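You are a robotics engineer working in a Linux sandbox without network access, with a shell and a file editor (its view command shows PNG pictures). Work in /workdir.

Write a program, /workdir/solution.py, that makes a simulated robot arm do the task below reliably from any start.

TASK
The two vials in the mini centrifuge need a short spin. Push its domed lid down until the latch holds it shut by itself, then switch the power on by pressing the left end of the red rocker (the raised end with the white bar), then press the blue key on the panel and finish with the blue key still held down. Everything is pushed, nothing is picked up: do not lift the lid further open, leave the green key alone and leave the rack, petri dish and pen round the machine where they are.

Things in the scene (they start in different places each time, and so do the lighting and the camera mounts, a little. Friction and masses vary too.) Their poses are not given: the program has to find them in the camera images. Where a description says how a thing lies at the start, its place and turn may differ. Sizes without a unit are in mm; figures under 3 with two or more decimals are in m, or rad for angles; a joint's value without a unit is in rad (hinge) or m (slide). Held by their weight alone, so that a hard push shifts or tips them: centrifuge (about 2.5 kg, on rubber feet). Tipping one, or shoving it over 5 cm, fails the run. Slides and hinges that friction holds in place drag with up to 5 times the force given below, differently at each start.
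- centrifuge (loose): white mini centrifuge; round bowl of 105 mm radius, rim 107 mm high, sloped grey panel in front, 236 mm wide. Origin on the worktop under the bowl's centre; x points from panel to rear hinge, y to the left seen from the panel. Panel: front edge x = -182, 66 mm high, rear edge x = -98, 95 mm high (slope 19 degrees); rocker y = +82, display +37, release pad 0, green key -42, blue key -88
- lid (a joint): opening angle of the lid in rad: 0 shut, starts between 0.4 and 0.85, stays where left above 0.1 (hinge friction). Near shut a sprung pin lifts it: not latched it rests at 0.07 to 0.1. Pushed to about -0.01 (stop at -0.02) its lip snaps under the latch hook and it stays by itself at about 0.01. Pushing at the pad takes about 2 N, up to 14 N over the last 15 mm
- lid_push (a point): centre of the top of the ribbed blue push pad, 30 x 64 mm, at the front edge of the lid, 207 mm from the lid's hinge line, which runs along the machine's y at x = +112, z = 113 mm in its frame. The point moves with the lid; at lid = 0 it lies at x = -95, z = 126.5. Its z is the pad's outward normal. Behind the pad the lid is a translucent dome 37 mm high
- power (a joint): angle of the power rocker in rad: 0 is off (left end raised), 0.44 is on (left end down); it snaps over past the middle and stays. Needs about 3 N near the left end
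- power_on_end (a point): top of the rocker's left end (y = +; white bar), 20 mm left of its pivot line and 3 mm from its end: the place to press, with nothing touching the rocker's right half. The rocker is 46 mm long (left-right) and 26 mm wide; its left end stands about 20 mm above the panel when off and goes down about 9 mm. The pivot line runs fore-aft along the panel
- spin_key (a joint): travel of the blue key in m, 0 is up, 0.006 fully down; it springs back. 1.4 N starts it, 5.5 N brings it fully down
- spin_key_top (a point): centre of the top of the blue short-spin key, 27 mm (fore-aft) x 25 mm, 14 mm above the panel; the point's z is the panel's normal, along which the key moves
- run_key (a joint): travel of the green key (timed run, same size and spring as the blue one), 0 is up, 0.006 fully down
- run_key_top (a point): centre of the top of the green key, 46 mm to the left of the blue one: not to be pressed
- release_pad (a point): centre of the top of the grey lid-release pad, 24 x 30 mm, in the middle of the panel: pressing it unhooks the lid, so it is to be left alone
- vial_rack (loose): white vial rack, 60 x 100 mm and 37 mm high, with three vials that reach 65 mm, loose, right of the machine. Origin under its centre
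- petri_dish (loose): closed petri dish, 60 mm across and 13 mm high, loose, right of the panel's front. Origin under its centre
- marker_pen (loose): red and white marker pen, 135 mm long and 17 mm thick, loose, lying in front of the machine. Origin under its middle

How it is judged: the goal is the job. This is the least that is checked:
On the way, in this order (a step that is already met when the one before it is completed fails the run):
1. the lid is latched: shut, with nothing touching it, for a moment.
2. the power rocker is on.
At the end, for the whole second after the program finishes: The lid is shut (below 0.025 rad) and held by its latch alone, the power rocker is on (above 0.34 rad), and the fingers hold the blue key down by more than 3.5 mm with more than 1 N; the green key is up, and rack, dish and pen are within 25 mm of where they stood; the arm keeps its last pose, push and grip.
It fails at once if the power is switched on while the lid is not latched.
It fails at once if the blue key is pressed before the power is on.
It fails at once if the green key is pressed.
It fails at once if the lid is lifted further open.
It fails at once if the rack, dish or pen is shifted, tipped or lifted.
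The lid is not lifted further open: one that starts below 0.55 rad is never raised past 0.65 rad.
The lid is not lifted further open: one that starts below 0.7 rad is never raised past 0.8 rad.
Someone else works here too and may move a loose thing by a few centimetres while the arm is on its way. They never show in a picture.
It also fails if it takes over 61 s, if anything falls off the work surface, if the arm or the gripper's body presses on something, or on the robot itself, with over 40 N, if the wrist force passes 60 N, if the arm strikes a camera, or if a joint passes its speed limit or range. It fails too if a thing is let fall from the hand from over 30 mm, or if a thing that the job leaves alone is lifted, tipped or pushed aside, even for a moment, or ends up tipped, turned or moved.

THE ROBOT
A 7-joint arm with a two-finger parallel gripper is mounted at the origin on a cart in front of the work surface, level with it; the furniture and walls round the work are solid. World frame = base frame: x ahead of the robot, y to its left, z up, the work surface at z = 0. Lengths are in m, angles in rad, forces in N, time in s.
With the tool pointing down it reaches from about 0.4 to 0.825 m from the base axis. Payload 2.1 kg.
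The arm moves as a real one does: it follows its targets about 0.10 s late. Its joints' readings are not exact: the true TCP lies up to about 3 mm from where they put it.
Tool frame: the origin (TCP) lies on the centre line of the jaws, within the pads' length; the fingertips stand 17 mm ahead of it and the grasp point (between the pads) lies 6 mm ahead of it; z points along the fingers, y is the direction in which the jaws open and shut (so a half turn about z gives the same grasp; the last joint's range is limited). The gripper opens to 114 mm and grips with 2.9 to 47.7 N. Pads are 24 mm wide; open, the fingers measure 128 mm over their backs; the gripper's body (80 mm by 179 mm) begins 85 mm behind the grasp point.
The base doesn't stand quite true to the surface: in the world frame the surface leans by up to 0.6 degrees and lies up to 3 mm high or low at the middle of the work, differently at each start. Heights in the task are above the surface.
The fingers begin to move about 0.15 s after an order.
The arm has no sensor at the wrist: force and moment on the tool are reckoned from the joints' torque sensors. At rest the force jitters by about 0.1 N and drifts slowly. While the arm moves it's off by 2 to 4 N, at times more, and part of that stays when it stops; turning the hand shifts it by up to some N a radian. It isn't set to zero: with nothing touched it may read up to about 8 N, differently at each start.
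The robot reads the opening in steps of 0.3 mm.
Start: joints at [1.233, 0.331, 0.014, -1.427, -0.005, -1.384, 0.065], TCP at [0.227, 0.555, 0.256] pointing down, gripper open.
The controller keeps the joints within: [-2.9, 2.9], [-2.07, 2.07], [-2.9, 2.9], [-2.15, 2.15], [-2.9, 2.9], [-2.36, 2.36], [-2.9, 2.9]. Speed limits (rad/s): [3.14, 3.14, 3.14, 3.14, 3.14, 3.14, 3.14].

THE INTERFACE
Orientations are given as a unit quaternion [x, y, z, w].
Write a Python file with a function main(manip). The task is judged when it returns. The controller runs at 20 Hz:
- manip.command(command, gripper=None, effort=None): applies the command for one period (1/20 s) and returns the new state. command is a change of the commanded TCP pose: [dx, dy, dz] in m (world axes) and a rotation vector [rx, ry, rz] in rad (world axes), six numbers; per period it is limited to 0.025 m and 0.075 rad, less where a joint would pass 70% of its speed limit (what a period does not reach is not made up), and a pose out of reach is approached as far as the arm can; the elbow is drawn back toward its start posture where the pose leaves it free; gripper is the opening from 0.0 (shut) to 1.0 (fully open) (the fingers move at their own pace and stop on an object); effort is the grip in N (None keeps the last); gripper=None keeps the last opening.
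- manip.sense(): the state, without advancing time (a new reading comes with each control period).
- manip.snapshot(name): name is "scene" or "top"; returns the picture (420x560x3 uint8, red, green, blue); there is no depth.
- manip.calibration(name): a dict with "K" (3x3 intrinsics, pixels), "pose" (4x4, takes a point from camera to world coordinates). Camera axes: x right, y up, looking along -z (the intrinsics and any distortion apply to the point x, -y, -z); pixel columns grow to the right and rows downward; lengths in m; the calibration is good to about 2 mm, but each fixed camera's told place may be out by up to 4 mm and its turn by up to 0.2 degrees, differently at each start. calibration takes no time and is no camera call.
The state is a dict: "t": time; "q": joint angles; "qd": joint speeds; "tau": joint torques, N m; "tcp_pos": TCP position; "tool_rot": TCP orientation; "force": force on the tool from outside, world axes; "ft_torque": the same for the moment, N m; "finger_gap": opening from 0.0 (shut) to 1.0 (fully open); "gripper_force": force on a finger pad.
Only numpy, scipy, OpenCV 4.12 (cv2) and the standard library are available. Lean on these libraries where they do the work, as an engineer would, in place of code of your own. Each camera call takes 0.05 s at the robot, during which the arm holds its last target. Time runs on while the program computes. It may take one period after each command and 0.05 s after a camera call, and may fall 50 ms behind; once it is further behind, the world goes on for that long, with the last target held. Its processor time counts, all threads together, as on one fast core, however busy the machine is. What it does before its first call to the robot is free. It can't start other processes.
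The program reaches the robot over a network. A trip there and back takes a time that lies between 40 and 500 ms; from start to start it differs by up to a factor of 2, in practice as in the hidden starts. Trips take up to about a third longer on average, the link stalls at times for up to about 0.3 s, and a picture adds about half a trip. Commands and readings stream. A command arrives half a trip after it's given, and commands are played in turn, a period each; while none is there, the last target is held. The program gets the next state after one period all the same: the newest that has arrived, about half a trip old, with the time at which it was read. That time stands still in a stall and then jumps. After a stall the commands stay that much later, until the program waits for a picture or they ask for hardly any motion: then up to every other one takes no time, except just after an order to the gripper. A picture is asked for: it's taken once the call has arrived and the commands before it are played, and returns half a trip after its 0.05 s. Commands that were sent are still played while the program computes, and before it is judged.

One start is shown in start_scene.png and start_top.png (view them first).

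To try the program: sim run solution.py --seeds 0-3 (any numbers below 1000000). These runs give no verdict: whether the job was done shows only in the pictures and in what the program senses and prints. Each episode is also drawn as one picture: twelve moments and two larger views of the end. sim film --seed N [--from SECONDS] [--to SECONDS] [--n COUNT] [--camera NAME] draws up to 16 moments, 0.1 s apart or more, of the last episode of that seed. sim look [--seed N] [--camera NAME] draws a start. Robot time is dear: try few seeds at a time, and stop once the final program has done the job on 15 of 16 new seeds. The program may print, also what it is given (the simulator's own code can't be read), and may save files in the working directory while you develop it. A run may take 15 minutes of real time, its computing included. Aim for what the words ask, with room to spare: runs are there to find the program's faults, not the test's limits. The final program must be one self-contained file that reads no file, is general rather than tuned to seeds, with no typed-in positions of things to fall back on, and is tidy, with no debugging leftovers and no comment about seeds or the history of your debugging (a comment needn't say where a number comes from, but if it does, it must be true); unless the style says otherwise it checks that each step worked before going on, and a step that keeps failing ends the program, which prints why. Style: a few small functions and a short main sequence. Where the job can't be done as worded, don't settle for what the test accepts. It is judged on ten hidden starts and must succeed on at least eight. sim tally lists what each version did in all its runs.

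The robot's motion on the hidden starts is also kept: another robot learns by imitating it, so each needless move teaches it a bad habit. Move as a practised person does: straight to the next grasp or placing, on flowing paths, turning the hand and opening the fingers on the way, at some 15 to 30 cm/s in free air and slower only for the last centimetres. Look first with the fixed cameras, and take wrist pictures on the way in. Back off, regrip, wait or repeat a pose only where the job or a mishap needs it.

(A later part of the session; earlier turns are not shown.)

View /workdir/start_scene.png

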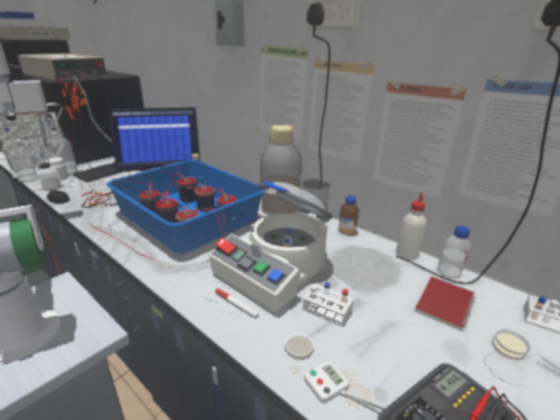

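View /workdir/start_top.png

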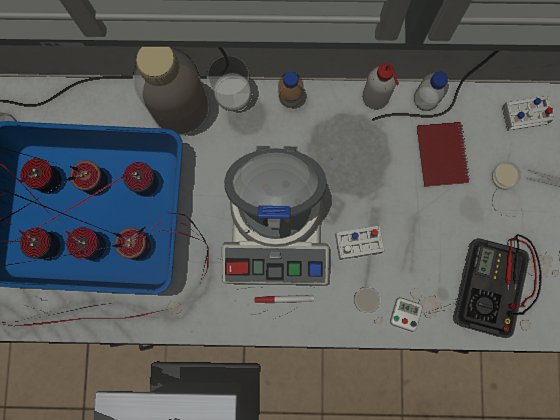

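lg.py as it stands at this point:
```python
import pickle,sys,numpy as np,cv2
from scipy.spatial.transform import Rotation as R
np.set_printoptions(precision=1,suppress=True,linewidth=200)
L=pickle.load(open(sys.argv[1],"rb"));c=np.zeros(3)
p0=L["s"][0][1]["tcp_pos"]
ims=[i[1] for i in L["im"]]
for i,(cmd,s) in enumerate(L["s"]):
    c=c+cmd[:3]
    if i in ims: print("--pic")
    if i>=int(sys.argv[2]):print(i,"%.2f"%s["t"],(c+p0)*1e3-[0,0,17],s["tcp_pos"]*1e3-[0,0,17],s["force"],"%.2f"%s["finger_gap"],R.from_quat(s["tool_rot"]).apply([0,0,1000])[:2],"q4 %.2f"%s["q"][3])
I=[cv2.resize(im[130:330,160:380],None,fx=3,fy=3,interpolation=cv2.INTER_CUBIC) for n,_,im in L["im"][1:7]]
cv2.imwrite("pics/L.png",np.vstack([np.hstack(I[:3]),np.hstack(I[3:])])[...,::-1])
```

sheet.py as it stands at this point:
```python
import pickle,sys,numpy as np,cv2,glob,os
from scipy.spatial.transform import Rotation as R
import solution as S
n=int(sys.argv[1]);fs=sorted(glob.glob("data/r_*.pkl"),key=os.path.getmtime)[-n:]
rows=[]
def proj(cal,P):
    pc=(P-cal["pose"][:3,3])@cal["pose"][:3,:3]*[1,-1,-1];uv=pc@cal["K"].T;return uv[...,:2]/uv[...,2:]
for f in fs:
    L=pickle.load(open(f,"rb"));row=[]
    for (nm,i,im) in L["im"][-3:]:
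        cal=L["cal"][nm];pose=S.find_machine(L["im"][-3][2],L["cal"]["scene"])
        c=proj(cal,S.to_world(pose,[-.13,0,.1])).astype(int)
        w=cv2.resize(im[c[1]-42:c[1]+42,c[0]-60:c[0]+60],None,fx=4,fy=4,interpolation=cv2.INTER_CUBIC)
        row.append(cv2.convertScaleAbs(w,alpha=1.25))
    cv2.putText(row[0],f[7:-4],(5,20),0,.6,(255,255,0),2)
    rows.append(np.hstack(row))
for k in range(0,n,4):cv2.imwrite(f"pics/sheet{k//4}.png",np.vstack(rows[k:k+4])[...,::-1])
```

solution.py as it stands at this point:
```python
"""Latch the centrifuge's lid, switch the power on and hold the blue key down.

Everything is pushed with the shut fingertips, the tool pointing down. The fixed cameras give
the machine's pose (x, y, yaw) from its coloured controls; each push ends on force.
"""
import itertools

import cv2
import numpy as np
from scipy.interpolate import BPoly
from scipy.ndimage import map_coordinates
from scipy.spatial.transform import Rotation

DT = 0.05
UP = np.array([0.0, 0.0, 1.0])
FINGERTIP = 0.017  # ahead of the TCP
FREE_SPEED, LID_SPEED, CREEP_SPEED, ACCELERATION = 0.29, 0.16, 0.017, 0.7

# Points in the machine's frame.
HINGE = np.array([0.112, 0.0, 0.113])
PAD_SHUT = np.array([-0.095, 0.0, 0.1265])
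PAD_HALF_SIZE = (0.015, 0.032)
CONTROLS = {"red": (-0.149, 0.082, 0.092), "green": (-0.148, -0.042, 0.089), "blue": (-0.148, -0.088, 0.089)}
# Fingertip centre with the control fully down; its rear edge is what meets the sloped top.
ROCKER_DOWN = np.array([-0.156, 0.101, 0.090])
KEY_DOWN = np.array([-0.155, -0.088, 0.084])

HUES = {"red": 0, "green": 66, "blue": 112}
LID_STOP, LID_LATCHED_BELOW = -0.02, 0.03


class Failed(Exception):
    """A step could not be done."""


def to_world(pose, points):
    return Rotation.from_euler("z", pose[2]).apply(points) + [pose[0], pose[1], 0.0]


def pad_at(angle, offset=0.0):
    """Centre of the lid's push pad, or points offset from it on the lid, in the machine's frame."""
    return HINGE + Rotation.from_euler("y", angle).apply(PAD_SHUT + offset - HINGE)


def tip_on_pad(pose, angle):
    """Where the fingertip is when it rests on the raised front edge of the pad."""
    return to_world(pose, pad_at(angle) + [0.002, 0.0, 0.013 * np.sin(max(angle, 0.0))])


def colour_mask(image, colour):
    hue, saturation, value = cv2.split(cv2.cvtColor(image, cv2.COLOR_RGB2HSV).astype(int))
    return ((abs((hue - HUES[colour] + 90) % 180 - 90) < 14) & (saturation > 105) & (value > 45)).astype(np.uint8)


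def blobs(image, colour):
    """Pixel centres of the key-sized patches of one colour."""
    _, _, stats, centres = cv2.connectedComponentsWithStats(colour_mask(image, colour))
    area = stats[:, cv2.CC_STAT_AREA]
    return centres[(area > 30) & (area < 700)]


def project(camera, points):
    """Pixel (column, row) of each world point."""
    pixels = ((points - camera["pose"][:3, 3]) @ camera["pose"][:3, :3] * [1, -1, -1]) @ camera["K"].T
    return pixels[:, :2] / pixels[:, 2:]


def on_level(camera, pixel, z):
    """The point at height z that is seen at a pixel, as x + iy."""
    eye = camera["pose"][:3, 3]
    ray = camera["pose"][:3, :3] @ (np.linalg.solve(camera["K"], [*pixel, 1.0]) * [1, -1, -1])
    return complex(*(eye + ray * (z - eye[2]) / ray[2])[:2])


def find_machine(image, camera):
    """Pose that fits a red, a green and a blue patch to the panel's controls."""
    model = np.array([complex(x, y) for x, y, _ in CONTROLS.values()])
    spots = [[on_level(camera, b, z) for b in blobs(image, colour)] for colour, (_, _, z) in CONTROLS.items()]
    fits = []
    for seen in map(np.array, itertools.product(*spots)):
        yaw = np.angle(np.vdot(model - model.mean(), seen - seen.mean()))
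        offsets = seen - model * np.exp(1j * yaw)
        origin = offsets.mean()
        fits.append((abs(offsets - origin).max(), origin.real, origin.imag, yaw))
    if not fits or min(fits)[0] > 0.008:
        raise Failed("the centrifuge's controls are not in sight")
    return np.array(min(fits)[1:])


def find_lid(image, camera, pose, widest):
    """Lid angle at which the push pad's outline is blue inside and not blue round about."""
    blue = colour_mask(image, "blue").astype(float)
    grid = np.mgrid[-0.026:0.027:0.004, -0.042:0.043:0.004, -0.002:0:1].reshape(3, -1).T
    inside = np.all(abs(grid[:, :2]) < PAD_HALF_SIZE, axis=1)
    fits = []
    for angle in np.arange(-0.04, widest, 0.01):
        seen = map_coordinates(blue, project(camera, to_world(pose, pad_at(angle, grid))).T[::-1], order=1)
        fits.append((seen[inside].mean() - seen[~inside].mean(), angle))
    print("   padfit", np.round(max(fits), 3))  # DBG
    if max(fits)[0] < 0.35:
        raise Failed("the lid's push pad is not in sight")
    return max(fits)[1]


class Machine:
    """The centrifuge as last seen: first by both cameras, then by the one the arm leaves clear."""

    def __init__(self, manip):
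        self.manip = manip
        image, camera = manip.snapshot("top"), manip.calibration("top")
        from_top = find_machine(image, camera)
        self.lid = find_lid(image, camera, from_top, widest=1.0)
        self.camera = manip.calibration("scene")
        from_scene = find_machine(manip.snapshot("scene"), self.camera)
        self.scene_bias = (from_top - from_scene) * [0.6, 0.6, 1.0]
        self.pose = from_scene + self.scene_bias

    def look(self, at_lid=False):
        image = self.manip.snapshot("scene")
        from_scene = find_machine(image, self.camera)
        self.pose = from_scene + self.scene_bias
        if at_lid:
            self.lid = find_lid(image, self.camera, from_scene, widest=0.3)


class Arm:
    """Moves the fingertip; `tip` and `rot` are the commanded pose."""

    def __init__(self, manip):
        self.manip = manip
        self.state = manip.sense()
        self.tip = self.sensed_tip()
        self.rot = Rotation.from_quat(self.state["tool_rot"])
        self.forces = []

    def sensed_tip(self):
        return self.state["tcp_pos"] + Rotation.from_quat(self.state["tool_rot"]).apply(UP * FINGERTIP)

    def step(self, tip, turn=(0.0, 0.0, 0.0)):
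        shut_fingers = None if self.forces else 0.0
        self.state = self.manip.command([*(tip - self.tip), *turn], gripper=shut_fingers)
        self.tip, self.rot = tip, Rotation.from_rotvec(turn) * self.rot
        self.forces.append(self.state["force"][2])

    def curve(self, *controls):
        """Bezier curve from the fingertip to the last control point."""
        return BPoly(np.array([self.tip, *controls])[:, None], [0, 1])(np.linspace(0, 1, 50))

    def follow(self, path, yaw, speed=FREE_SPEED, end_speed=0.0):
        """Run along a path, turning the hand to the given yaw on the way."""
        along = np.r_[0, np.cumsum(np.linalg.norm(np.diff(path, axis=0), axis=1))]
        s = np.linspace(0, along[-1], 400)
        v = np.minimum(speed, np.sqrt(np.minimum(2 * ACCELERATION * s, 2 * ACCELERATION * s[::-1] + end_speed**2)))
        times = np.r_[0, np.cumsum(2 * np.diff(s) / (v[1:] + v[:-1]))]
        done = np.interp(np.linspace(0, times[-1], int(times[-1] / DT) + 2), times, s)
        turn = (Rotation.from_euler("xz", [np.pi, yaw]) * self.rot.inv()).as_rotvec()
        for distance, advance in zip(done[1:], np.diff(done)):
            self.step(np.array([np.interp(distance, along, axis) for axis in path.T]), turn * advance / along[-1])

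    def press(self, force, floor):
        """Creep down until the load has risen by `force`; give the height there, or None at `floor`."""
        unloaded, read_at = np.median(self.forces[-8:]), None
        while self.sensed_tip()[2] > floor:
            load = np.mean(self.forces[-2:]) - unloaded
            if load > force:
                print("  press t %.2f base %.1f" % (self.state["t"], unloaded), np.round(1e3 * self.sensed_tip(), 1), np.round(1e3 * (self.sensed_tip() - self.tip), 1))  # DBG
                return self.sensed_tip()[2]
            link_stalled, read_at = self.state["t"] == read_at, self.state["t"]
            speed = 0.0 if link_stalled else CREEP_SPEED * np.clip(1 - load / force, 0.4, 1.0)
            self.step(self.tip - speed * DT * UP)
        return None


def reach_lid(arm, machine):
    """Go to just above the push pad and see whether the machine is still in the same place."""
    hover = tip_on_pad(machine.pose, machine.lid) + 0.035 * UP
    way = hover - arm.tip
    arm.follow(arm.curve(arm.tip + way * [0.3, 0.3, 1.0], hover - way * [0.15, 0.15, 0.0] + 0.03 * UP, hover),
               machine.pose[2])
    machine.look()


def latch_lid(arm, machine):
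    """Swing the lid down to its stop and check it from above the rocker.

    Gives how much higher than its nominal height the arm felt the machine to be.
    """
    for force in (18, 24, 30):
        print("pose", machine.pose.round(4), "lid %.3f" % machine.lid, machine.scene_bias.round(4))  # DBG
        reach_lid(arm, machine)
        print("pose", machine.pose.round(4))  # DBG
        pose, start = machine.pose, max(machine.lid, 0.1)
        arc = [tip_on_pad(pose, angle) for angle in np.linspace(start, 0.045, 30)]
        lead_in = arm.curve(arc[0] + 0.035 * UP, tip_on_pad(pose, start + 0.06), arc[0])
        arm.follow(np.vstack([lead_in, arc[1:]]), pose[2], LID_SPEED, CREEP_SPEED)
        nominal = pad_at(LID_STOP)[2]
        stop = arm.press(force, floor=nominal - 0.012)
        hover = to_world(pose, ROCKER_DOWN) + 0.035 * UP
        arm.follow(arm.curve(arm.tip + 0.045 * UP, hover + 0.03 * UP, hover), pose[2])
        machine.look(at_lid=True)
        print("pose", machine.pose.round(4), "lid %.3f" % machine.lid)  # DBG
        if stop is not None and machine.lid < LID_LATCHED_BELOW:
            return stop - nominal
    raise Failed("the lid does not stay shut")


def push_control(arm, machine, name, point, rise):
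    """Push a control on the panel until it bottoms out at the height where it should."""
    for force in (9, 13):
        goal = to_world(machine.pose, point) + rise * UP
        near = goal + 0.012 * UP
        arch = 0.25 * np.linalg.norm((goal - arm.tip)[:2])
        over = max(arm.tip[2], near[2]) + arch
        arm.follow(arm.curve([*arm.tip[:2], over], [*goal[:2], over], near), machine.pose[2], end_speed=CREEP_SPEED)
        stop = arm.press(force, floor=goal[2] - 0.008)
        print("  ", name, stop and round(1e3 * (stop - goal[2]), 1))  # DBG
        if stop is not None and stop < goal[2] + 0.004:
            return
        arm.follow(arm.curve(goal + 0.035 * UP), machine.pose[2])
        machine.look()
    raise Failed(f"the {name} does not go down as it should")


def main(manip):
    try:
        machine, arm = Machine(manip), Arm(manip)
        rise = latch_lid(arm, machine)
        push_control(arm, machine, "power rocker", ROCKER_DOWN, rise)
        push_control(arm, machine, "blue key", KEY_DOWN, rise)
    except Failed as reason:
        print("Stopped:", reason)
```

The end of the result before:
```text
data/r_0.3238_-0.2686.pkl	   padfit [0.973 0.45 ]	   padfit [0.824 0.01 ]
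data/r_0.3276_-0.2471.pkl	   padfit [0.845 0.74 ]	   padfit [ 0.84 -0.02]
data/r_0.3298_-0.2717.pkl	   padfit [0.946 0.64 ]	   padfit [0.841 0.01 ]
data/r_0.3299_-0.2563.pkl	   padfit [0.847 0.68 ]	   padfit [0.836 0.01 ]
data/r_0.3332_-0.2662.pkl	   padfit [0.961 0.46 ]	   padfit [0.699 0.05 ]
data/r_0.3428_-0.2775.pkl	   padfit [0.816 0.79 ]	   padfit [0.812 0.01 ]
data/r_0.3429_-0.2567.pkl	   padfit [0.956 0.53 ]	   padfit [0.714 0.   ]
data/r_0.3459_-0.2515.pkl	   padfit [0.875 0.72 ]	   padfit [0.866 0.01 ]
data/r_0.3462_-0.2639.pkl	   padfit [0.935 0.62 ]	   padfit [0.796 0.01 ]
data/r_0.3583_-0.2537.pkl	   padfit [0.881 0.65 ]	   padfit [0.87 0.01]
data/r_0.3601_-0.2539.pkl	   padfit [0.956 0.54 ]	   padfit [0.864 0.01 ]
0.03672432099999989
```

```bash
cd /workdir; sed -i 's/-0.02, 0.03$/-0.02, 0.035/' solution.py; cat solution.py wrap.txt > dbg.py; sed 's/for force in (18, 24, 30)/for force in (3, 18, 30)/; s/np.linspace(start, 0.045, 30)/np.linspace(start, 0.045 if force>5 else 0.07, 30)/' dbg.py > weak.py; sim run weak.py --seeds 7;  sim run dbg.py --seeds 6
```

```text
seed 7: ran (17.71 s)
  peaks (forces smoothed over 0.04 s; joint_speed as a share of its limit): {'wrist_N': 23.72, 'joint_speed': 0.2}
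  printed:
       padfit [0.956 0.53 ]
    pose [ 0.6221 -0.189  -0.0384] lid 0.530 [0.0028 0.0014 0.0077]
    pose [ 0.622  -0.1891 -0.0356]
      press t 5.02 base 2.9 [ 532.8 -187.3  142.1] [ 2.3 -1.5  3.4]
       padfit [0.66 0.06]
    pose [ 0.6219 -0.1908 -0.0418] lid 0.060
    pose [ 0.6219 -0.1908 -0.0418] lid 0.060 [0.0028 0.0014 0.0077]
    pose [ 0.6214 -0.1895 -0.035 ]
      press t 9.58 base 1.9 [ 531.7 -188.3  124.7] [ 2.4 -2.   7.2]
       padfit [0.713 0.   ]
    pose [ 0.622  -0.1907 -0.0425] lid 0.000
      press t 12.40 base 1.4 [469.7 -84.6  92.9] [-0.7 -1.5  4.8]
       power rocker 0.5
      press t 15.19 base 0.8 [ 463.7 -274.8   84.9] [ 0.3 -2.8  4.3]
       blue key -1.5
    end force z 20.5
    data/r_0.3429_-0.2567.pkl
seed 7 drawn, picture: /workdir/pics/film_21_7.png
1 run
seed 6: ran (16.17 s)
  peaks (forces smoothed over 0.04 s; joint_speed as a share of its limit): {'wrist_N': 24.26, 'joint_speed': 0.3}
  printed:
       padfit [0.816 0.79 ]
    pose [ 0.6196 -0.2037 -0.1582] lid 0.790 [-0.0015 -0.0036 -0.0003]
    pose [ 0.62   -0.2031 -0.1549]
      press t 7.28 base 3.8 [ 530.9 -189.1  127.2] [ 2.  -0.3  9.1]
       padfit [0.812 0.01 ]
    pose [ 0.6195 -0.2044 -0.1612] lid 0.010
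      press t 10.08 base 1.8 [484.7 -80.3  94.7] [ 3.  -0.6  7.3]
       power rocker -0.2
      press t 13.47 base 1.3 [ 454.7 -270.1   87.2] [ 2.4 -3.7  8.8]
       blue key -1.7
    end force z 18.8
    data/r_0.3428_-0.2775.pkl
seed 6 drawn, picture: /workdir/pics/film_22_6.png
1 run
```

```bash
cd /workdir; python3 - <<'E'
s="".join(l for l in open("solution.py") if "# DBG" not in l)
def r(a,b):
    global s
    assert a in s,a
    s=s.replace(a,b)
r('''        hover = to_world(pose, ROCKER_DOWN) + 0.035 * UP
        arm.follow(arm.curve(arm.tip + 0.045 * UP, hover + 0.03 * UP, hover), pose[2])
''','''        reach_rocker(arm, machine)
''')
r('''        arm.follow(arm.curve(goal + 0.035 * UP), machine.pose[2])
''','''        reach_rocker(arm, machine)
''')
r('''def latch_lid''','''def reach_rocker(arm, machine):
    """Lift off and go to just above the rocker, where the arm hides neither controls nor pad."""
    hover = to_world(machine.pose, ROCKER_DOWN) + 0.035 * UP
    arm.follow(arm.curve(arm.tip + 0.045 * UP, hover + 0.03 * UP, hover), machine.pose[2])


def latch_lid''')
r('''"""Go to just above the push pad and see whether the machine is still in the same place."""''','''"""Go to just above the push pad."""''')
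r('''               machine.pose[2])
    machine.look()
''','''               machine.pose[2])
''')
r('''        reach_lid(arm, machine)
''','''        reach_lid(arm, machine)
        machine.look()  # it may have been moved while the arm was on its way
''')
r("# Points in the machine's frame.","# Points in the machine's frame; CONTROLS are the centres of the coloured patches the cameras see.")
open("solution.py","w").write(s)
E
cat > rep.py <<'E'
import pickle,sys,numpy as np,glob,os
import solution as S
for f in sorted(glob.glob("data/r_*.pkl"),key=os.path.getmtime)[-int(sys.argv[1]):]:
    L=pickle.load(open(f,"rb"));I=L["im"];c=L["cal"]
    P=[S.find_machine(im,c["scene"]) for n,_,im in I[1:-2]]
    l0=S.find_lid(I[0][2],c["top"],S.find_machine(I[0][2],c["top"]),1);l1=S.find_lid(I[-3][2],c["scene"],P[-1],.3)
    z=np.array([s["tcp_pos"][2]-.017 for _,s in L["s"]])*1e3;F=np.array([s["force"][2] for _,s in L["s"]]);y=np.array([s["tcp_pos"][1] for _,s in L["s"]])
    a,b=I[2][1],I[3][1];top=b+15+np.argmax(z[b+15:]);lid=z[a:b][np.argmax(F[a:b])]
    print(f[7:-4],"pics",len(I)-2,"pose",P[0].round(2),"moved",(1e3*(P[1]-P[0])[:2]).round(),(1e3*(P[-1]-P[1])[:2]).round(),"lid %.2f->%.2f"%(l0,l1),
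      "rocker %.1f key %.1f"%(z[b:top].min()-lid+122.4-90,z[-1]-lid+122.4-84),"drift %.1f"%(z[-1]-z[-17]),"hold N %.1f"%(F[-1]-np.median(F[top:top+12])),"q4 %.2f"%min(s["q"][3] for _,s in L["s"]))
E
cat solution.py wrap.txt > dbg.py; sim run dbg.py --seeds 100-107 | grep -v -e drawn -e printed -e "end force"; python3 rep.py 8; python3 sheet.py 8
```

View /workdir/pics/sheet0.png

View /workdir/pics/sheet1.png

```text
seed 100: ran (15.95 s)
  peaks (forces smoothed over 0.04 s; joint_speed as a share of its limit): {'wrist_N': 24.23, 'joint_speed': 0.21}
    data/r_0.3239_-0.2493.pkl
seed 101: ran (16.93 s)
  peaks (forces smoothed over 0.04 s; joint_speed as a share of its limit): {'wrist_N': 25.48, 'joint_speed': 0.2}
    data/r_0.3142_-0.2390.pkl
seed 102: ran (16.17 s)
  peaks (forces smoothed over 0.04 s; joint_speed as a share of its limit): {'wrist_N': 31.31, 'joint_speed': 0.21}
    data/r_0.3522_-0.2707.pkl
seed 103: ran (16.46 s)
  peaks (forces smoothed over 0.04 s; joint_speed as a share of its limit): {'wrist_N': 27.99, 'joint_speed': 0.2}
    data/r_0.3270_-0.2710.pkl
seed 104: ran (14.87 s)
  peaks (forces smoothed over 0.04 s; joint_speed as a share of its limit): {'wrist_N': 24.5, 'joint_speed': 0.22}
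    data/r_0.3299_-0.2843.pkl
seed 105: ran (15.47 s)
  peaks (forces smoothed over 0.04 s; joint_speed as a share of its limit): {'wrist_N': 26.68, 'joint_speed': 0.23}
    data/r_0.3400_-0.2394.pkl
seed 106: ran (16.82 s)
  peaks (forces smoothed over 0.04 s; joint_speed as a share of its limit): {'wrist_N': 26.38, 'joint_speed': 0.2}
    data/r_0.3049_-0.2866.pkl
seed 107: ran (15.58 s)
  peaks (forces smoothed over 0.04 s; joint_speed as a share of its limit): {'wrist_N': 21.86, 'joint_speed': 0.21}
    data/r_0.3291_-0.2720.pkl
8 run
0.3522_-0.2707 pics 4 pose [ 0.58 -0.22  0.07] moved [-0. -1.] [0. 0.] lid 0.67->-0.02 rocker 0.0 key -2.1 drift -0.6 hold N 16.7 q4 -2.02
0.3270_-0.2710 pics 4 pose [ 0.61 -0.21  0.37] moved [-0.  0.] [ 0. -1.] lid 0.72->0.00 rocker -3.3 key -2.4 drift -0.4 hold N 15.1 q4 -1.96
0.3142_-0.2390 pics 4 pose [ 0.66 -0.25  0.22] moved [ 0. -1.] [-1.  1.] lid 0.52->0.01 rocker -6.0 key -2.6 drift -0.5 hold N 18.7 q4 -1.83
0.3239_-0.2493 pics 4 pose [ 0.6  -0.23 -0.15] moved [-0. -0.] [-0.  0.] lid 0.78->0.01 rocker 0.2 key -1.2 drift -0.4 hold N 16.6 q4 -1.95
0.3299_-0.2843 pics 4 pose [ 0.56 -0.24 -0.29] moved [-0. -1.] [ 0. -0.] lid 0.57->0.00 rocker 1.1 key -2.7 drift -0.5 hold N 15.9 q4 -1.98
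0.3291_-0.2720 pics 4 pose [ 0.59 -0.23  0.27] moved [-1. -2.] [1. 1.] lid 0.60->0.01 rocker -1.7 key -1.6 drift -0.5 hold N 17.9 q4 -1.97
0.3400_-0.2394 pics 4 pose [ 0.57 -0.26 -0.32] moved [ 0. -0.] [-1. -1.] lid 0.57->0.01 rocker -2.8 key 0.2 drift -2.4 hold N 10.2 q4 -1.95
0.3049_-0.2866 pics 4 pose [ 0.65 -0.29 -0.41] moved [0. 0.] [0. 0.] lid 0.77->0.00 rocker -1.1 key -1.7 drift -0.4 hold N 15.3 q4 -1.73
```

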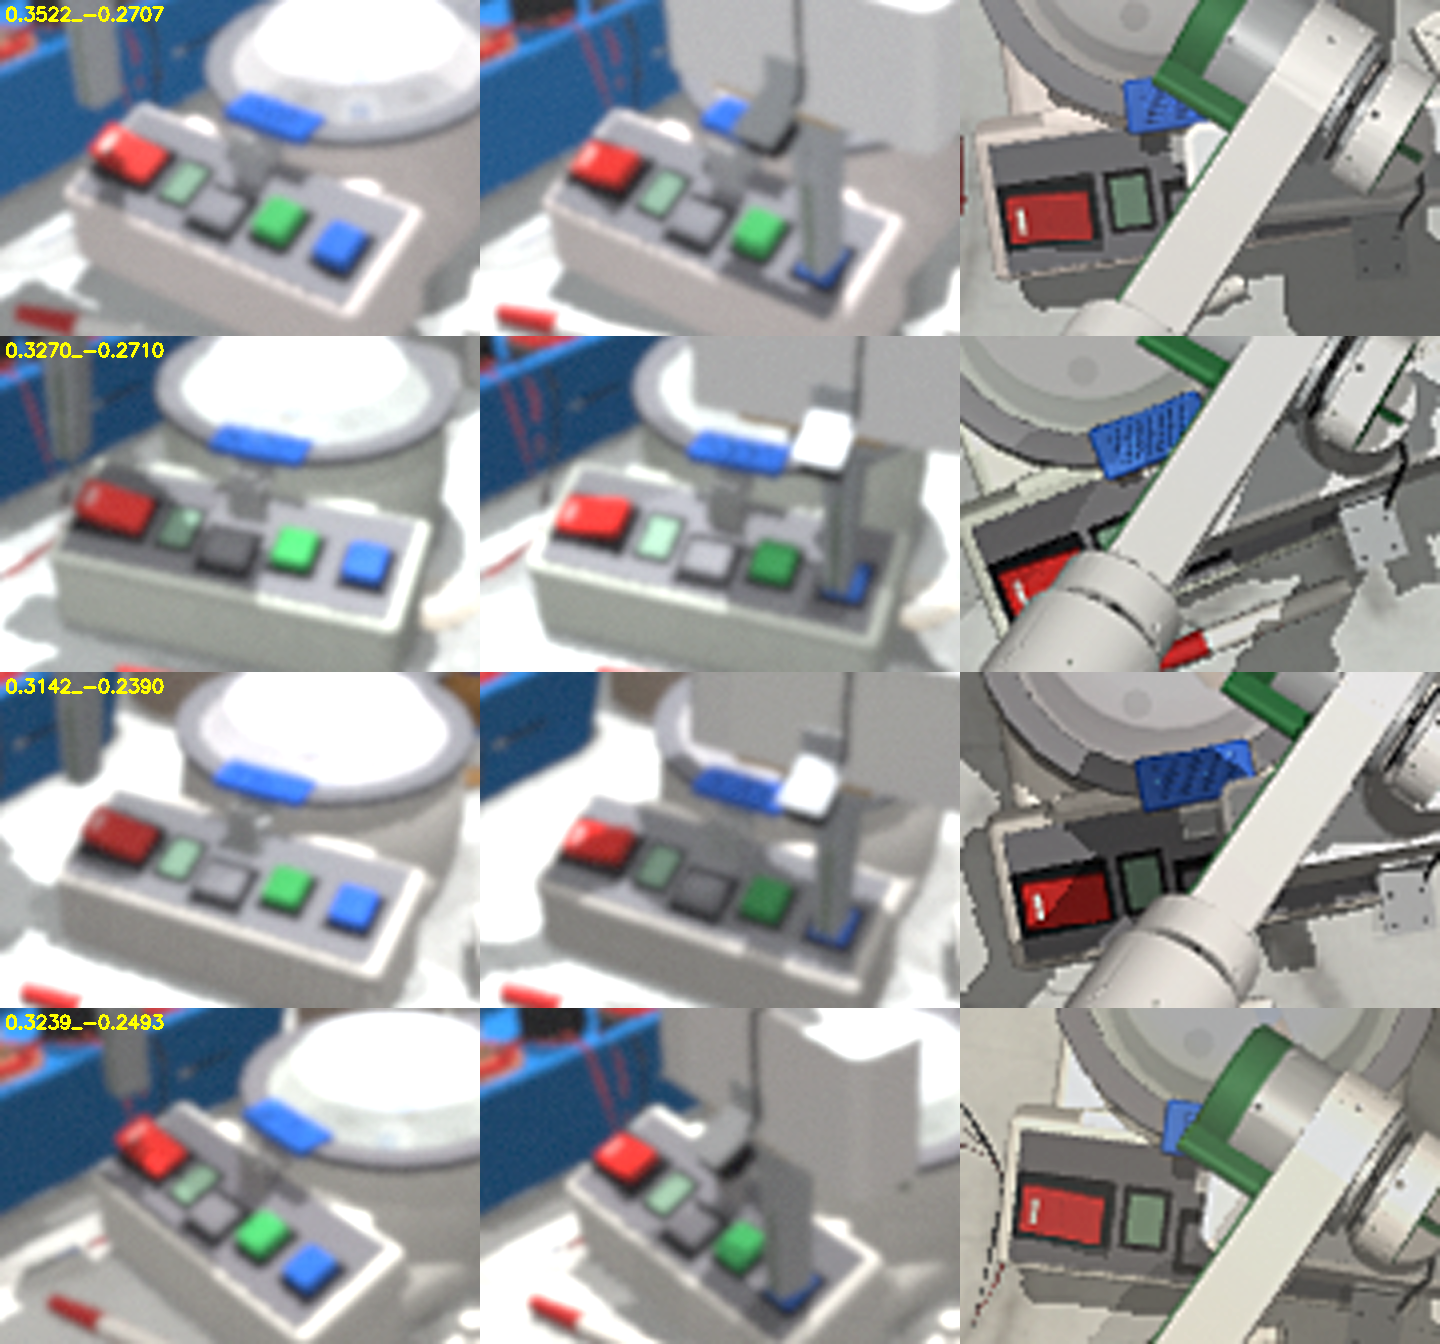

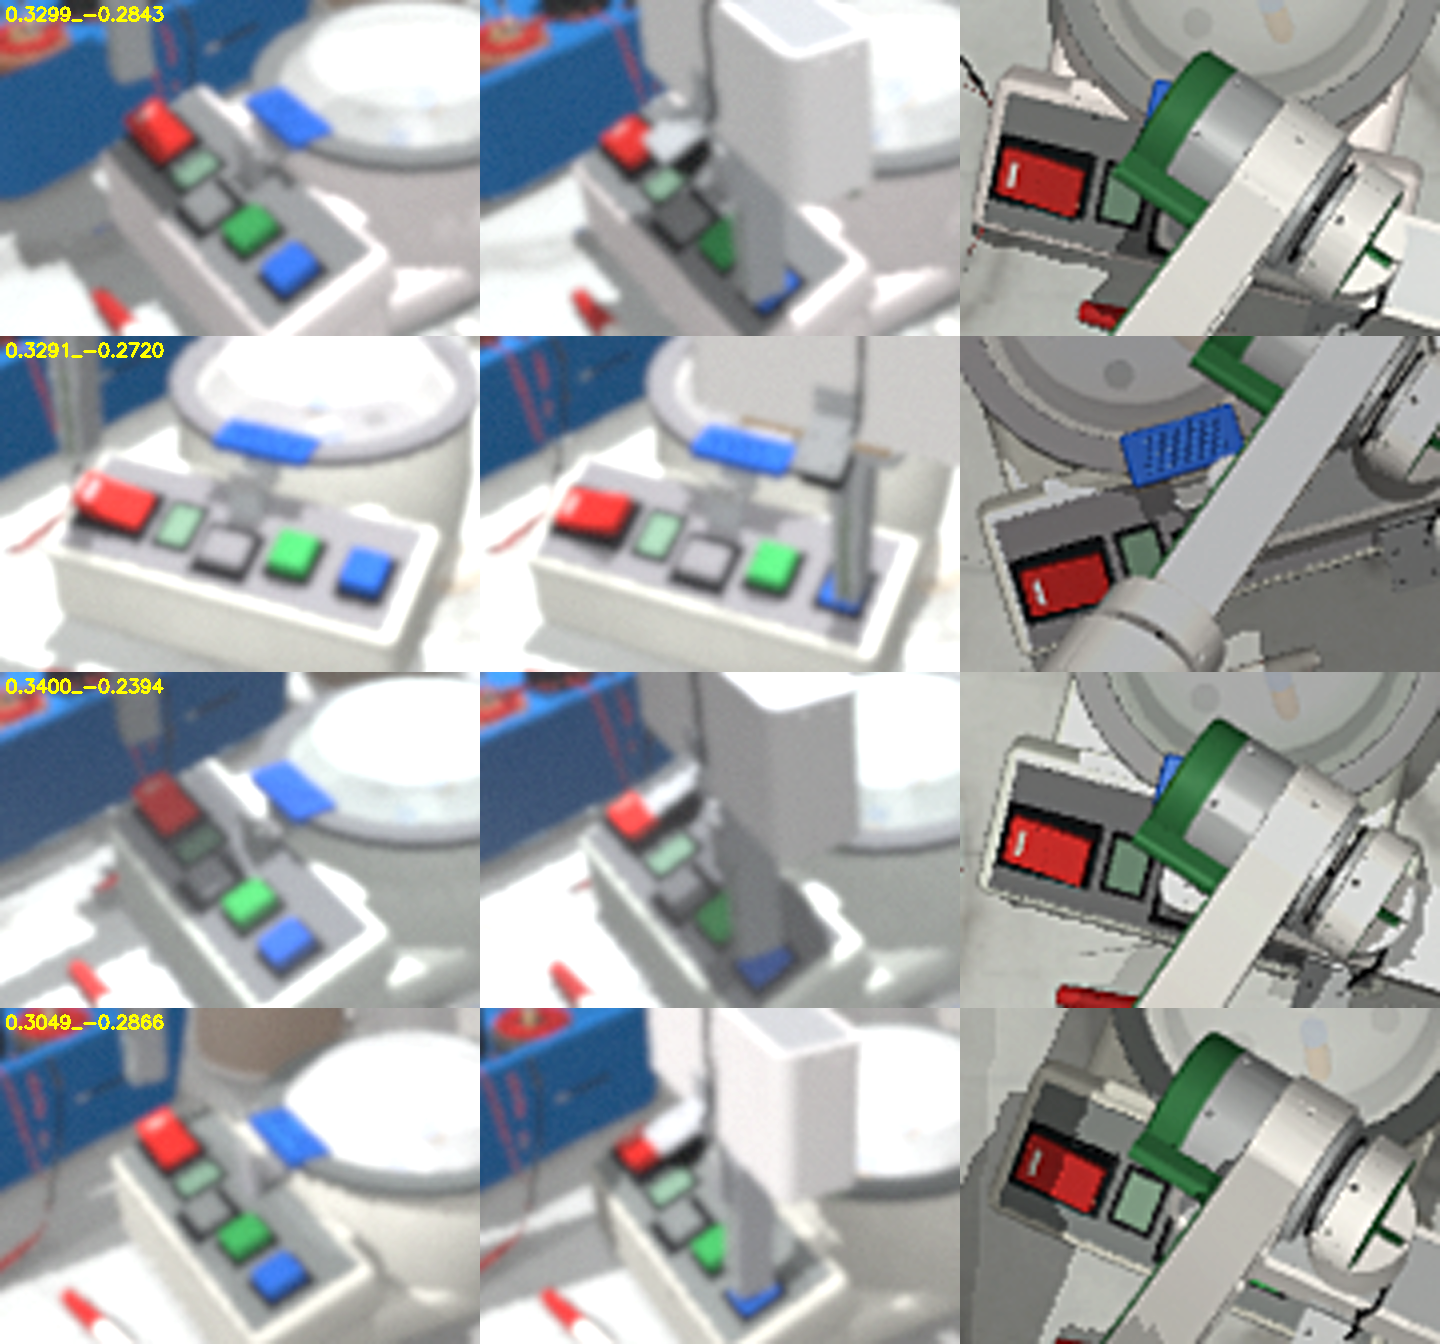

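```bash
cd /workdir; python3 lg.py data/r_0.3400_-0.2394.pkl 0 2>/dev/null| tail -45; echo; python3 lg.py data/r_0.3142_-0.2390.pkl 0 2>/dev/null| awk '/--pic/{n++} n>=3' | head -75; sim film --seed 101 --from 9.3 --to 12.3 --n 6
```

```text
217 11.46 [ 392.5 -296.1   98.8] [ 400.1 -283.5  124.2] [ 2.8 -6.9  2.6] 0.01 [ 3.  -4.8] q4 -1.84
218 11.51 [ 392.5 -296.1   98.1] [ 401.4 -284.5  122.5] [ 3.6 -4.4  4.5] 0.01 [ 4.7 -4. ] q4 -1.84
219 11.57 [ 392.5 -296.1   97.5] [ 400.1 -290.7  118.3] [ 7.  -3.3  3.2] 0.01 [ 5.4 -6.4] q4 -1.84
220 11.61 [ 392.5 -296.1   97. ] [ 399.9 -295.6  115.1] [ 3.4 -3.   3.2] 0.01 [ 8.8 -9.8] q4 -1.84
221 11.67 [ 392.5 -296.1   96.3] [ 399.  -299.4  110.7] [ 4.2 -5.2  2. ] 0.01 [  9.9 -12.3] q4 -1.85
222 11.71 [ 392.5 -296.1   95.6] [ 398.2 -298.8  108. ] [ 5.7 -3.7  2.9] 0.01 [ 7.9 -9.6] q4 -1.85
223 11.72 [ 392.5 -296.1   94.9] [ 397.9 -298.6  107.2] [ 5.3 -3.9  1.8] 0.01 [ 7.  -8.9] q4 -1.85
224 11.72 [ 392.5 -296.1   94.2] [ 397.9 -298.6  107.2] [ 5.3 -3.9  1.8] 0.01 [ 7.  -8.9] q4 -1.85
225 11.85 [ 392.5 -296.1   94.2] [ 396.7 -297.4  104. ] [ 5.7 -3.8 -1. ] 0.01 [ 3.7 -5.7] q4 -1.86
226 11.91 [ 392.5 -296.1   93.4] [ 396.7 -297.2  103.1] [ 4.8 -3.9 -0.1] 0.01 [ 3.5 -5.7] q4 -1.86
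227 11.96 [ 392.5 -296.1   92.5] [ 396.7 -297.2  102.5] [ 5.2 -2.8  0.1] 0.01 [ 3.6 -6. ] q4 -1.86
228 12.01 [ 392.5 -296.1   91.7] [ 396.7 -297.2  101.8] [ 5.4 -2.8  0.8] 0.01 [ 3.6 -6.2] q4 -1.86
229 12.07 [ 392.5 -296.1   90.8] [ 396.7 -297.2  100.9] [ 5.  -2.8  0.9] 0.01 [ 3.6 -6.3] q4 -1.86
230 12.11 [ 392.5 -296.1   90. ] [ 396.6 -297.2  100.3] [ 5.2 -4.   1.1] 0.01 [ 3.6 -6.4] q4 -1.86
231 12.16 [ 392.5 -296.1   89.1] [ 396.6 -297.2   99.6] [ 5.4 -4.4  0.6] 0.01 [ 3.5 -6.4] q4 -1.86
232 12.22 [ 392.5 -296.1   88.3] [ 396.6 -297.2   99.2] [ 5.  -4.   2.4] 0.01 [ 3.3 -6.4] q4 -1.87
233 12.26 [ 392.5 -296.1   87.5] [ 396.7 -297.2   98.9] [ 5.4 -4.2  3.5] 0.01 [ 3.6 -6.5] q4 -1.87
234 12.31 [ 392.5 -296.1   86.8] [ 396.8 -297.3   98.3] [ 5.4 -3.8  3.9] 0.01 [ 3.9 -6.8] q4 -1.87
235 12.36 [ 392.5 -296.1   86.2] [ 396.9 -297.4   97.5] [ 5.6 -3.4  3.5] 0.01 [ 4.2 -7.1] q4 -1.87
236 12.41 [ 392.5 -296.1   85.6] [ 397.  -297.4   96.7] [ 6.1 -3.9  4.3] 0.01 [ 4.4 -7.4] q4 -1.87
237 12.47 [ 392.5 -296.1   85.1] [ 397.1 -297.5   95.8] [ 5.9 -4.4  5.2] 0.01 [ 4.6 -7.6] q4 -1.87
238 12.47 [ 392.5 -296.1   84.6] [ 397.1 -297.5   95.7] [ 5.4 -4.4  5.2] 0.01 [ 4.7 -7.6] q4 -1.87
239 12.47 [ 392.5 -296.1   84.1] [ 397.1 -297.5   95.7] [ 5.4 -4.4  5.2] 0.01 [ 4.7 -7.6] q4 -1.87
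240 12.47 [ 392.5 -296.1   84.1] [ 397.1 -297.5   95.7] [ 5.4 -4.4  5.2] 0.01 [ 4.7 -7.6] q4 -1.87
241 12.66 [ 392.5 -296.1   84.1] [ 396.5 -297.4   92.5] [ 5.3 -4.7  6.5] 0.01 [ 3.5 -7. ] q4 -1.88
242 12.71 [ 392.5 -296.1   83.8] [ 396.7 -297.5   91.9] [ 5.1 -5.2  6.5] 0.01 [ 4.  -7.2] q4 -1.88
243 12.77 [ 392.5 -296.1   83.4] [ 396.6 -297.6   91.4] [ 4.8 -4.2  9.1] 0.01 [ 3.6 -7.4] q4 -1.88
244 12.82 [ 392.5 -296.1   83.1] [ 396.3 -297.6   91.1] [ 4.1 -3.9  9.9] 0.01 [ 2.9 -7.2] q4 -1.88
245 12.86 [ 392.5 -296.1   82.7] [ 396.  -297.8   90.7] [ 4.7 -3.6 10. ] 0.01 [ 2.6 -7.2] q4 -1.88
246 12.91 [ 392.5 -296.1   82.7] [ 395.8 -298.2   90.4] [ 4.  -4.4  9.9] 0.01 [ 2.6 -7.7] q4 -1.88
247 12.97 [ 392.5 -296.1   82.7] [ 395.7 -298.7   90.2] [ 3.6 -4.3  9.9] 0.01 [ 2.5 -9. ] q4 -1.88
248 13.02 [ 392.5 -296.1   82.7] [ 395.8 -299.1   90.1] [ 4.  -4.4  9.5] 0.01 [  2.5 -10. ] q4 -1.88
249 13.07 [ 392.5 -296.1   82.7] [ 395.8 -299.2   90. ] [ 3.9 -4.   9.6] 0.01 [  2.4 -10.5] q4 -1.88
250 13.11 [ 392.5 -296.1   82.7] [ 395.7 -299.3   89.8] [ 4.1 -3.8 10. ] 0.01 [  2.  -10.6] q4 -1.88
251 13.17 [ 392.5 -296.1   82.7] [ 395.4 -299.4   89.5] [ 3.6 -2.6 10. ] 0.01 [  1.4 -10.8] q4 -1.88
252 13.22 [ 392.5 -296.1   82.7] [ 395.2 -299.6   89.2] [ 3.2 -2.8 10.7] 0.01 [  0.7 -11.4] q4 -1.88
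253 13.26 [ 392.5 -296.1   82.7] [ 395.  -299.8   89. ] [ 3.5 -3.2 10.7] 0.01 [  0.3 -12. ] q4 -1.88
254 13.32 [ 392.5 -296.1   82.7] [ 395.  -300.1   88.9] [ 3.6 -3.2 10.7] 0.01 [  0.1 -13. ] q4 -1.88
255 13.37 [ 392.5 -296.1   82.7] [ 395.1 -300.3   88.9] [ 3.2 -3.4 10.6] 0.01 [  0.2 -13.3] q4 -1.88
256 13.42 [ 392.5 -296.1   82.7] [ 395.1 -300.3   88.8] [ 3.  -3.7 11. ] 0.01 [ -0.  -13.3] q4 -1.88
257 13.47 [ 392.5 -296.1   82.7] [ 395.  -300.3   88.7] [ 3.  -3.7 10.8] 0.01 [ -0.3 -13.2] q4 -1.88
258 13.51 [ 392.5 -296.1   82.7] [ 394.9 -300.4   88.6] [ 3.2 -3.9 10.9] 0.01 [ -0.5 -13.2] q4 -1.88
259 13.56 [ 392.5 -296.1   82.7] [ 394.8 -300.4   88.5] [ 3.4 -3.6 11. ] 0.01 [ -0.8 -13.1] q4 -1.88
260 13.62 [ 392.5 -296.1   82.7] [ 394.7 -300.4   88.4] [ 2.9 -3.5 11.3] 0.01 [ -1.2 -13. ] q4 -1.88
261 13.66 [ 392.5 -296.1   82.7] [ 394.6 -300.4   88.3] [ 3.  -3.9 11.5] 0.01 [ -1.4 -12.9] q4 -1.88

--pic
162 8.84 [ 488.6 -186.7  124.8] [ 490.5 -186.   127.5] [ 6.7 -2.9  0.4] 0.01 [-2.1 -1.7] q4 -1.77
163 8.84 [ 488.2 -187.   122.8] [ 490.5 -186.   127.5] [ 6.7 -2.9  0.4] 0.01 [-2.1 -1.7] q4 -1.77
164 8.84 [ 487.8 -187.3  119.3] [ 490.5 -186.   127.5] [ 6.7 -2.9  0.4] 0.01 [-2.1 -1.7] q4 -1.77
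165 8.84 [ 487.5 -187.5  114.5] [ 490.5 -186.   127.5] [ 6.7 -2.9  0.4] 0.01 [-2.1 -1.7] q4 -1.77
166 9.10 [ 487.4 -187.6  109. ] [ 491.8 -188.9  127.2] [ 6.2 -2.3  0.4] 0.01 [ 5.4 -5.6] q4 -1.77
167 9.17 [ 487.3 -187.7  104.8] [ 491.3 -189.1  127.4] [ 6.1 -2.2  0.5] 0.01 [ 4.5 -5.5] q4 -1.77
168 9.22 [ 487.3 -187.7  102. ] [ 491.1 -189.3  127.5] [ 6.  -1.6 -0.1] 0.01 [ 4.3 -5.6] q4 -1.77
169 9.27 [ 487.3 -187.7  100.5] [ 490.8 -189.5  127.4] [ 6.7 -2.2 -0.5] 0.01 [ 4.  -5.6] q4 -1.77
170 9.32 [ 487.3 -187.7   99.7] [ 490.3 -189.5  126.3] [ 5.8 -2.4 -2. ] 0.01 [ 4.1 -5.6] q4 -1.78
171 9.37 [ 487.3 -187.7   98.8] [ 490.1 -189.7  124.6] [ 5.4 -1.4 -0.3] 0.01 [ 5.8 -6.4] q4 -1.78
172 9.41 [ 487.3 -187.7   98. ] [ 490.  -190.   121.8] [ 6.3 -2.   2.1] 0.01 [ 7.  -6.9] q4 -1.78
173 9.46 [ 487.3 -187.7   97.2] [ 489.4 -190.2  117. ] [ 7.2 -3.5 -1. ] 0.01 [ 6.4 -7.1] q4 -1.79
174 9.52 [ 487.3 -187.7   96.4] [ 488.7 -190.6  111.4] [ 5.6 -4.5 -0.8] 0.01 [ 4.7 -6.9] q4 -1.80
175 9.57 [ 487.3 -187.7   95.5] [ 488.3 -190.8  107.6] [ 5.6 -5.1  0.5] 0.01 [ 3.6 -6.7] q4 -1.80
176 9.60 [ 487.3 -187.7   94.7] [ 488.2 -190.6  105.8] [ 5.5 -4.2  0.3] 0.01 [ 3.2 -6.3] q4 -1.80
177 9.67 [ 487.3 -187.7   93.8] [ 488.5 -190.4  103.7] [ 6.4 -3.8  0.6] 0.01 [ 3.1 -6. ] q4 -1.81
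178 9.70 [ 487.3 -187.7   93. ] [ 488.6 -190.3  102.9] [ 7.6 -4.   1.5] 0.01 [ 3.2 -5.9] q4 -1.81
179 9.77 [ 487.3 -187.7   92.2] [ 488.8 -190.1  101.6] [ 5.2 -3.8  1.3] 0.01 [ 3.2 -5.8] q4 -1.81
180 9.82 [ 487.3 -187.7   91.4] [ 488.9 -190.1  100.7] [ 4.9 -3.7  1.8] 0.01 [ 3.1 -5.6] q4 -1.81
181 9.87 [ 487.3 -187.7   90.7] [ 488.9 -190.    99.8] [ 5.  -4.   2.2] 0.01 [ 3.  -5.5] q4 -1.81
182 9.92 [ 487.3 -187.7   90. ] [ 488.9 -189.9   98.9] [ 6.  -5.   2.3] 0.01 [ 2.9 -5.4] q4 -1.81
183 9.97 [ 487.3 -187.7   89.3] [ 488.9 -189.9   98. ] [ 6.  -5.2  2.6] 0.01 [ 2.8 -5.4] q4 -1.81
184 10.02 [ 487.3 -187.7   88.6] [ 488.9 -189.8   97.2] [ 5.8 -5.2  3.2] 0.01 [ 2.6 -5.2] q4 -1.81
185 10.07 [ 487.3 -187.7   88. ] [ 488.8 -189.8   96.7] [ 6.3 -5.5  4. ] 0.01 [ 1.9 -5. ] q4 -1.81
186 10.12 [ 487.3 -187.7   87.5] [ 488.6 -189.7   96.2] [ 6.2 -5.1  4.6] 0.01 [ 1.  -4.7] q4 -1.81
187 10.17 [ 487.3 -187.7   87. ] [ 488.2 -189.6   95.4] [ 6.  -4.4  4.3] 0.01 [ 0.1 -4.4] q4 -1.81
188 10.22 [ 487.3 -187.7   86.5] [ 488.1 -189.5   94.5] [ 7.2 -4.8  2.8] 0.01 [-0.3 -4.1] q4 -1.81
189 10.26 [ 487.3 -187.7   86. ] [ 488.2 -189.4   93.6] [ 7.7 -3.   2.8] 0.01 [ 0.1 -4. ] q4 -1.82
190 10.32 [ 487.3 -187.7   85.3] [ 489.2 -189.1   92.4] [ 7.4 -2.5  1.8] 0.01 [ 2.8 -4.6] q4 -1.82
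191 10.36 [ 487.3 -187.7   84.7] [ 490.5 -188.8   91.7] [ 7.4 -3.7  1.9] 0.01 [ 6.1 -5.8] q4 -1.82
192 10.41 [ 487.3 -187.7   84. ] [ 490.4 -187.9   90.9] [ 5.9 -4.3  1.1] 0.01 [ 4.8 -4.9] q4 -1.82
193 10.46 [ 487.3 -187.7   83.2] [ 489.8 -188.3   90.1] [ 6.  -5.5  1.6] 0.01 [ 3.7 -5. ] q4 -1.82
194 10.52 [ 487.3 -187.7   82.4] [ 489.6 -188.6   89.6] [ 6.4 -4.7  1.8] 0.01 [ 3.5 -5. ] q4 -1.82
195 10.57 [ 487.3 -187.7   81.7] [ 489.6 -188.7   89.3] [ 6.1 -3.5  2.4] 0.01 [ 3.3 -4.6] q4 -1.82
196 10.62 [ 487.3 -187.7   81. ] [ 489.4 -188.7   89.1] [ 6.7 -3.1  2. ] 0.01 [ 2.9 -4.3] q4 -1.82
197 10.67 [ 487.3 -187.7   80.3] [ 489.1 -188.7   88.7] [ 6.8 -2.6  1.6] 0.01 [ 2. -4.] q4 -1.82
198 10.72 [ 487.3 -187.7   79.6] [ 488.6 -188.8   88.2] [ 7.1 -3.4  1.9] 0.01 [ 0.6 -3.7] q4 -1.82
199 10.77 [ 487.3 -187.7   78.9] [ 487.9 -188.9   87.5] [ 7.7 -3.5  3.3] 0.01 [-1.2 -3.5] q4 -1.82
200 10.82 [ 487.3 -187.7   78.3] [ 487.5 -189.    86.9] [ 7.  -2.7  5.3] 0.01 [-2.  -3.2] q4 -1.82
201 10.87 [ 487.3 -187.7   77.8] [ 487.2 -189.    86.4] [ 5.2 -2.3  7.4] 0.01 [-2.6 -3. ] q4 -1.82
202 10.92 [ 487.3 -187.7   77.4] [ 486.9 -189.    85.9] [ 4.3 -1.7  8.7] 0.01 [-3.4 -2.8] q4 -1.82
203 10.97 [ 487.3 -187.7   77.1] [ 486.4 -189.    85.3] [ 4.2 -1.3  8.6] 0.01 [-4.5 -2.4] q4 -1.83
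204 11.02 [ 487.3 -187.7   76.8] [ 485.9 -188.9   84.6] [ 2.8 -1.3  9.3] 0.01 [-5.6 -2.1] q4 -1.83
205 11.07 [ 487.3 -187.7   76.4] [ 485.4 -188.8   83.9] [ 2.3 -0.9  9.9] 0.01 [-6.9 -1.7] q4 -1.83
206 11.10 [ 487.3 -187.7   77.3] [ 485.  -188.7   83.4] [ 3.1 -0.9 10.6] 0.01 [-7.8 -1.4] q4 -1.83
207 11.17 [ 487.3 -187.9   79.7] [ 484.6 -188.8   82.8] [ 1.2 -1.2 13.2] 0.01 [-8.8 -1.3] q4 -1.83
208 11.22 [ 487.5 -188.5   83.8] [ 484.6 -188.7   82.7] [-0.5 -0.3 13.9] 0.01 [-8.6 -1.1] q4 -1.83
209 11.27 [ 487.9 -190.3   89.2] [ 484.7 -188.6   82.6] [-0.7 -0.1 15.1] 0.01 [-8.6 -1.1] q4 -1.83
210 11.32 [ 488.6 -194.    95.7] [ 484.7 -188.7   82.5] [-1.2  0.1 16.3] 0.01 [-8.6 -1.1] q4 -1.83
211 11.37 [ 489.9 -199.9  102.4] [ 484.7 -188.6   82.5] [-1.5  0.5 17.5] 0.01 [-8.5 -1.1] q4 -1.83
212 11.42 [ 491.7 -208.3  108.8] [ 484.7 -188.6   82.4] [-2.   0.8 17.7] 0.01 [-8.5 -1.1] q4 -1.83
213 11.47 [ 494.  -219.   114.6] [ 484.7 -188.7   82.4] [-1.8  0.6 17.9] 0.01 [-8.5 -1.1] q4 -1.83
214 11.52 [ 496.8 -231.7  119.5] [ 484.6 -188.7   82.6] [ 0.3 -0.9 13. ] 0.01 [-8.6 -1.1] q4 -1.83
215 11.57 [ 499.6 -245.   123.1] [ 484.6 -189.    83.5] [ 3.  -3.1  3.7] 0.01 [-8.8 -0.9] q4 -1.83
216 11.60 [ 502.6 -258.5  125.6] [ 485.1 -189.6   85.1] [ 5.8 -3.5 -0.3] 0.01 [-8.2 -0.5] q4 -1.83
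217 11.66 [ 505.5 -272.2  127.2] [ 486.5 -192.6   90.2] [ 5.1 -2.4 -2.4] 0.01 [-7.6 -1.2] q4 -1.81
218 11.72 [ 508.5 -286.   127.9] [ 487.7 -197.9   97.6] [ 3.7 -2.2 -0.8] 0.01 [-9.3 -0.7] q4 -1.80
219 11.77 [ 511.4 -299.7  127.8] [ 490.2 -204.6  104.5] [ 5.1 -2.1 -1.7] 0.01 [-7.2 -1. ] q4 -1.78
220 11.81 [ 514.4 -313.5  126.8] [ 492.4 -212.3  110.6] [ 5.2 -1.5  0.5] 0.01 [-5.5 -1.8] q4 -1.76
221 11.87 [ 517.3 -327.1  124.9] [ 495.9 -225.9  117.5] [ 6.  -2.7 -0.5] 0.01 [-3.2 -2.8] q4 -1.73
222 11.92 [ 520.1 -339.7  122. ] [ 498.7 -238.9  122. ] [ 4.9 -2.   1. ] 0.01 [-2.6 -3.2] q4 -1.71
223 11.97 [ 522.4 -350.4  118.3] [ 501.6 -252.5  125.1] [ 6.1 -3.1 -1.9] 0.01 [-1.9 -3.5] q4 -1.68
224 12.01 [ 524.2 -359.1  113.9] [ 504.3 -264.1  126.9] [ 4.3 -3.  -0.9] 0.01 [-0.9 -4. ] q4 -1.66
225 12.07 [ 525.6 -365.6  109. ] [ 508.5 -280.5  128.3] [ 4.6 -0.6  0.7] 0.01 [ 1.4 -5.1] q4 -1.63
226 12.12 [ 526.5 -369.7  103.9] [ 512.  -295.1  128.6] [ 5.7 -3.2 -1.7] 0.01 [ 3.7 -6.6] q4 -1.60
227 12.17 [ 527.  -371.7   99.4] [ 514.2 -309.4  128.1] [ 7.  -2.9 -0.8] 0.01 [ 2.9 -6.9] q4 -1.58
228 12.22 [ 527.1 -372.3   96.2] [ 516.8 -323.7  126.6] [ 6.9 -1.2 -0.9] 0.01 [ 2.9 -7.3] q4 -1.55
229 12.25 [ 527.1 -372.4   94.5] [ 518.3 -332.9  125.1] [ 7.5 -3.1  0.1] 0.01 [ 2.9 -7.4] q4 -1.54
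230 12.32 [ 527.1 -372.4   93.7] [ 520.2 -350.3  120.7] [ 5.9 -3.8 -0.1] 0.01 [ 2.2 -8.6] q4 -1.51
231 12.37 [ 527.1 -372.4   93. ] [ 521.7 -359.9  116.6] [ 6.2 -3.5 -0.5] 0.01 [ 1.4 -7.7] q4 -1.50
232 12.42 [ 527.1 -372.4   92.2] [ 523.1 -366.9  111.9] [ 5.8 -2.6 -0.3] 0.01 [ 0.9 -6.7] q4 -1.49
233 12.47 [ 527.1 -372.4   91.4] [ 524.3 -371.7  107.1] [ 6.5 -3.7 -1.3] 0.01 [ 0.6 -5.9] q4 -1.48
234 12.52 [ 527.1 -372.4   90.5] [ 525.3 -374.2  102.6] [ 5.6 -3.1 -2. ] 0.01 [ 0.5 -5. ] q4 -1.48
235 12.57 [ 527.1 -372.4   89.7] [ 526.1 -374.9   99.2] [ 5.8 -3.  -1.7] 0.01 [ 0.4 -4.1] q4 -1.48
picture: /workdir/pics/part_0_101.png
```

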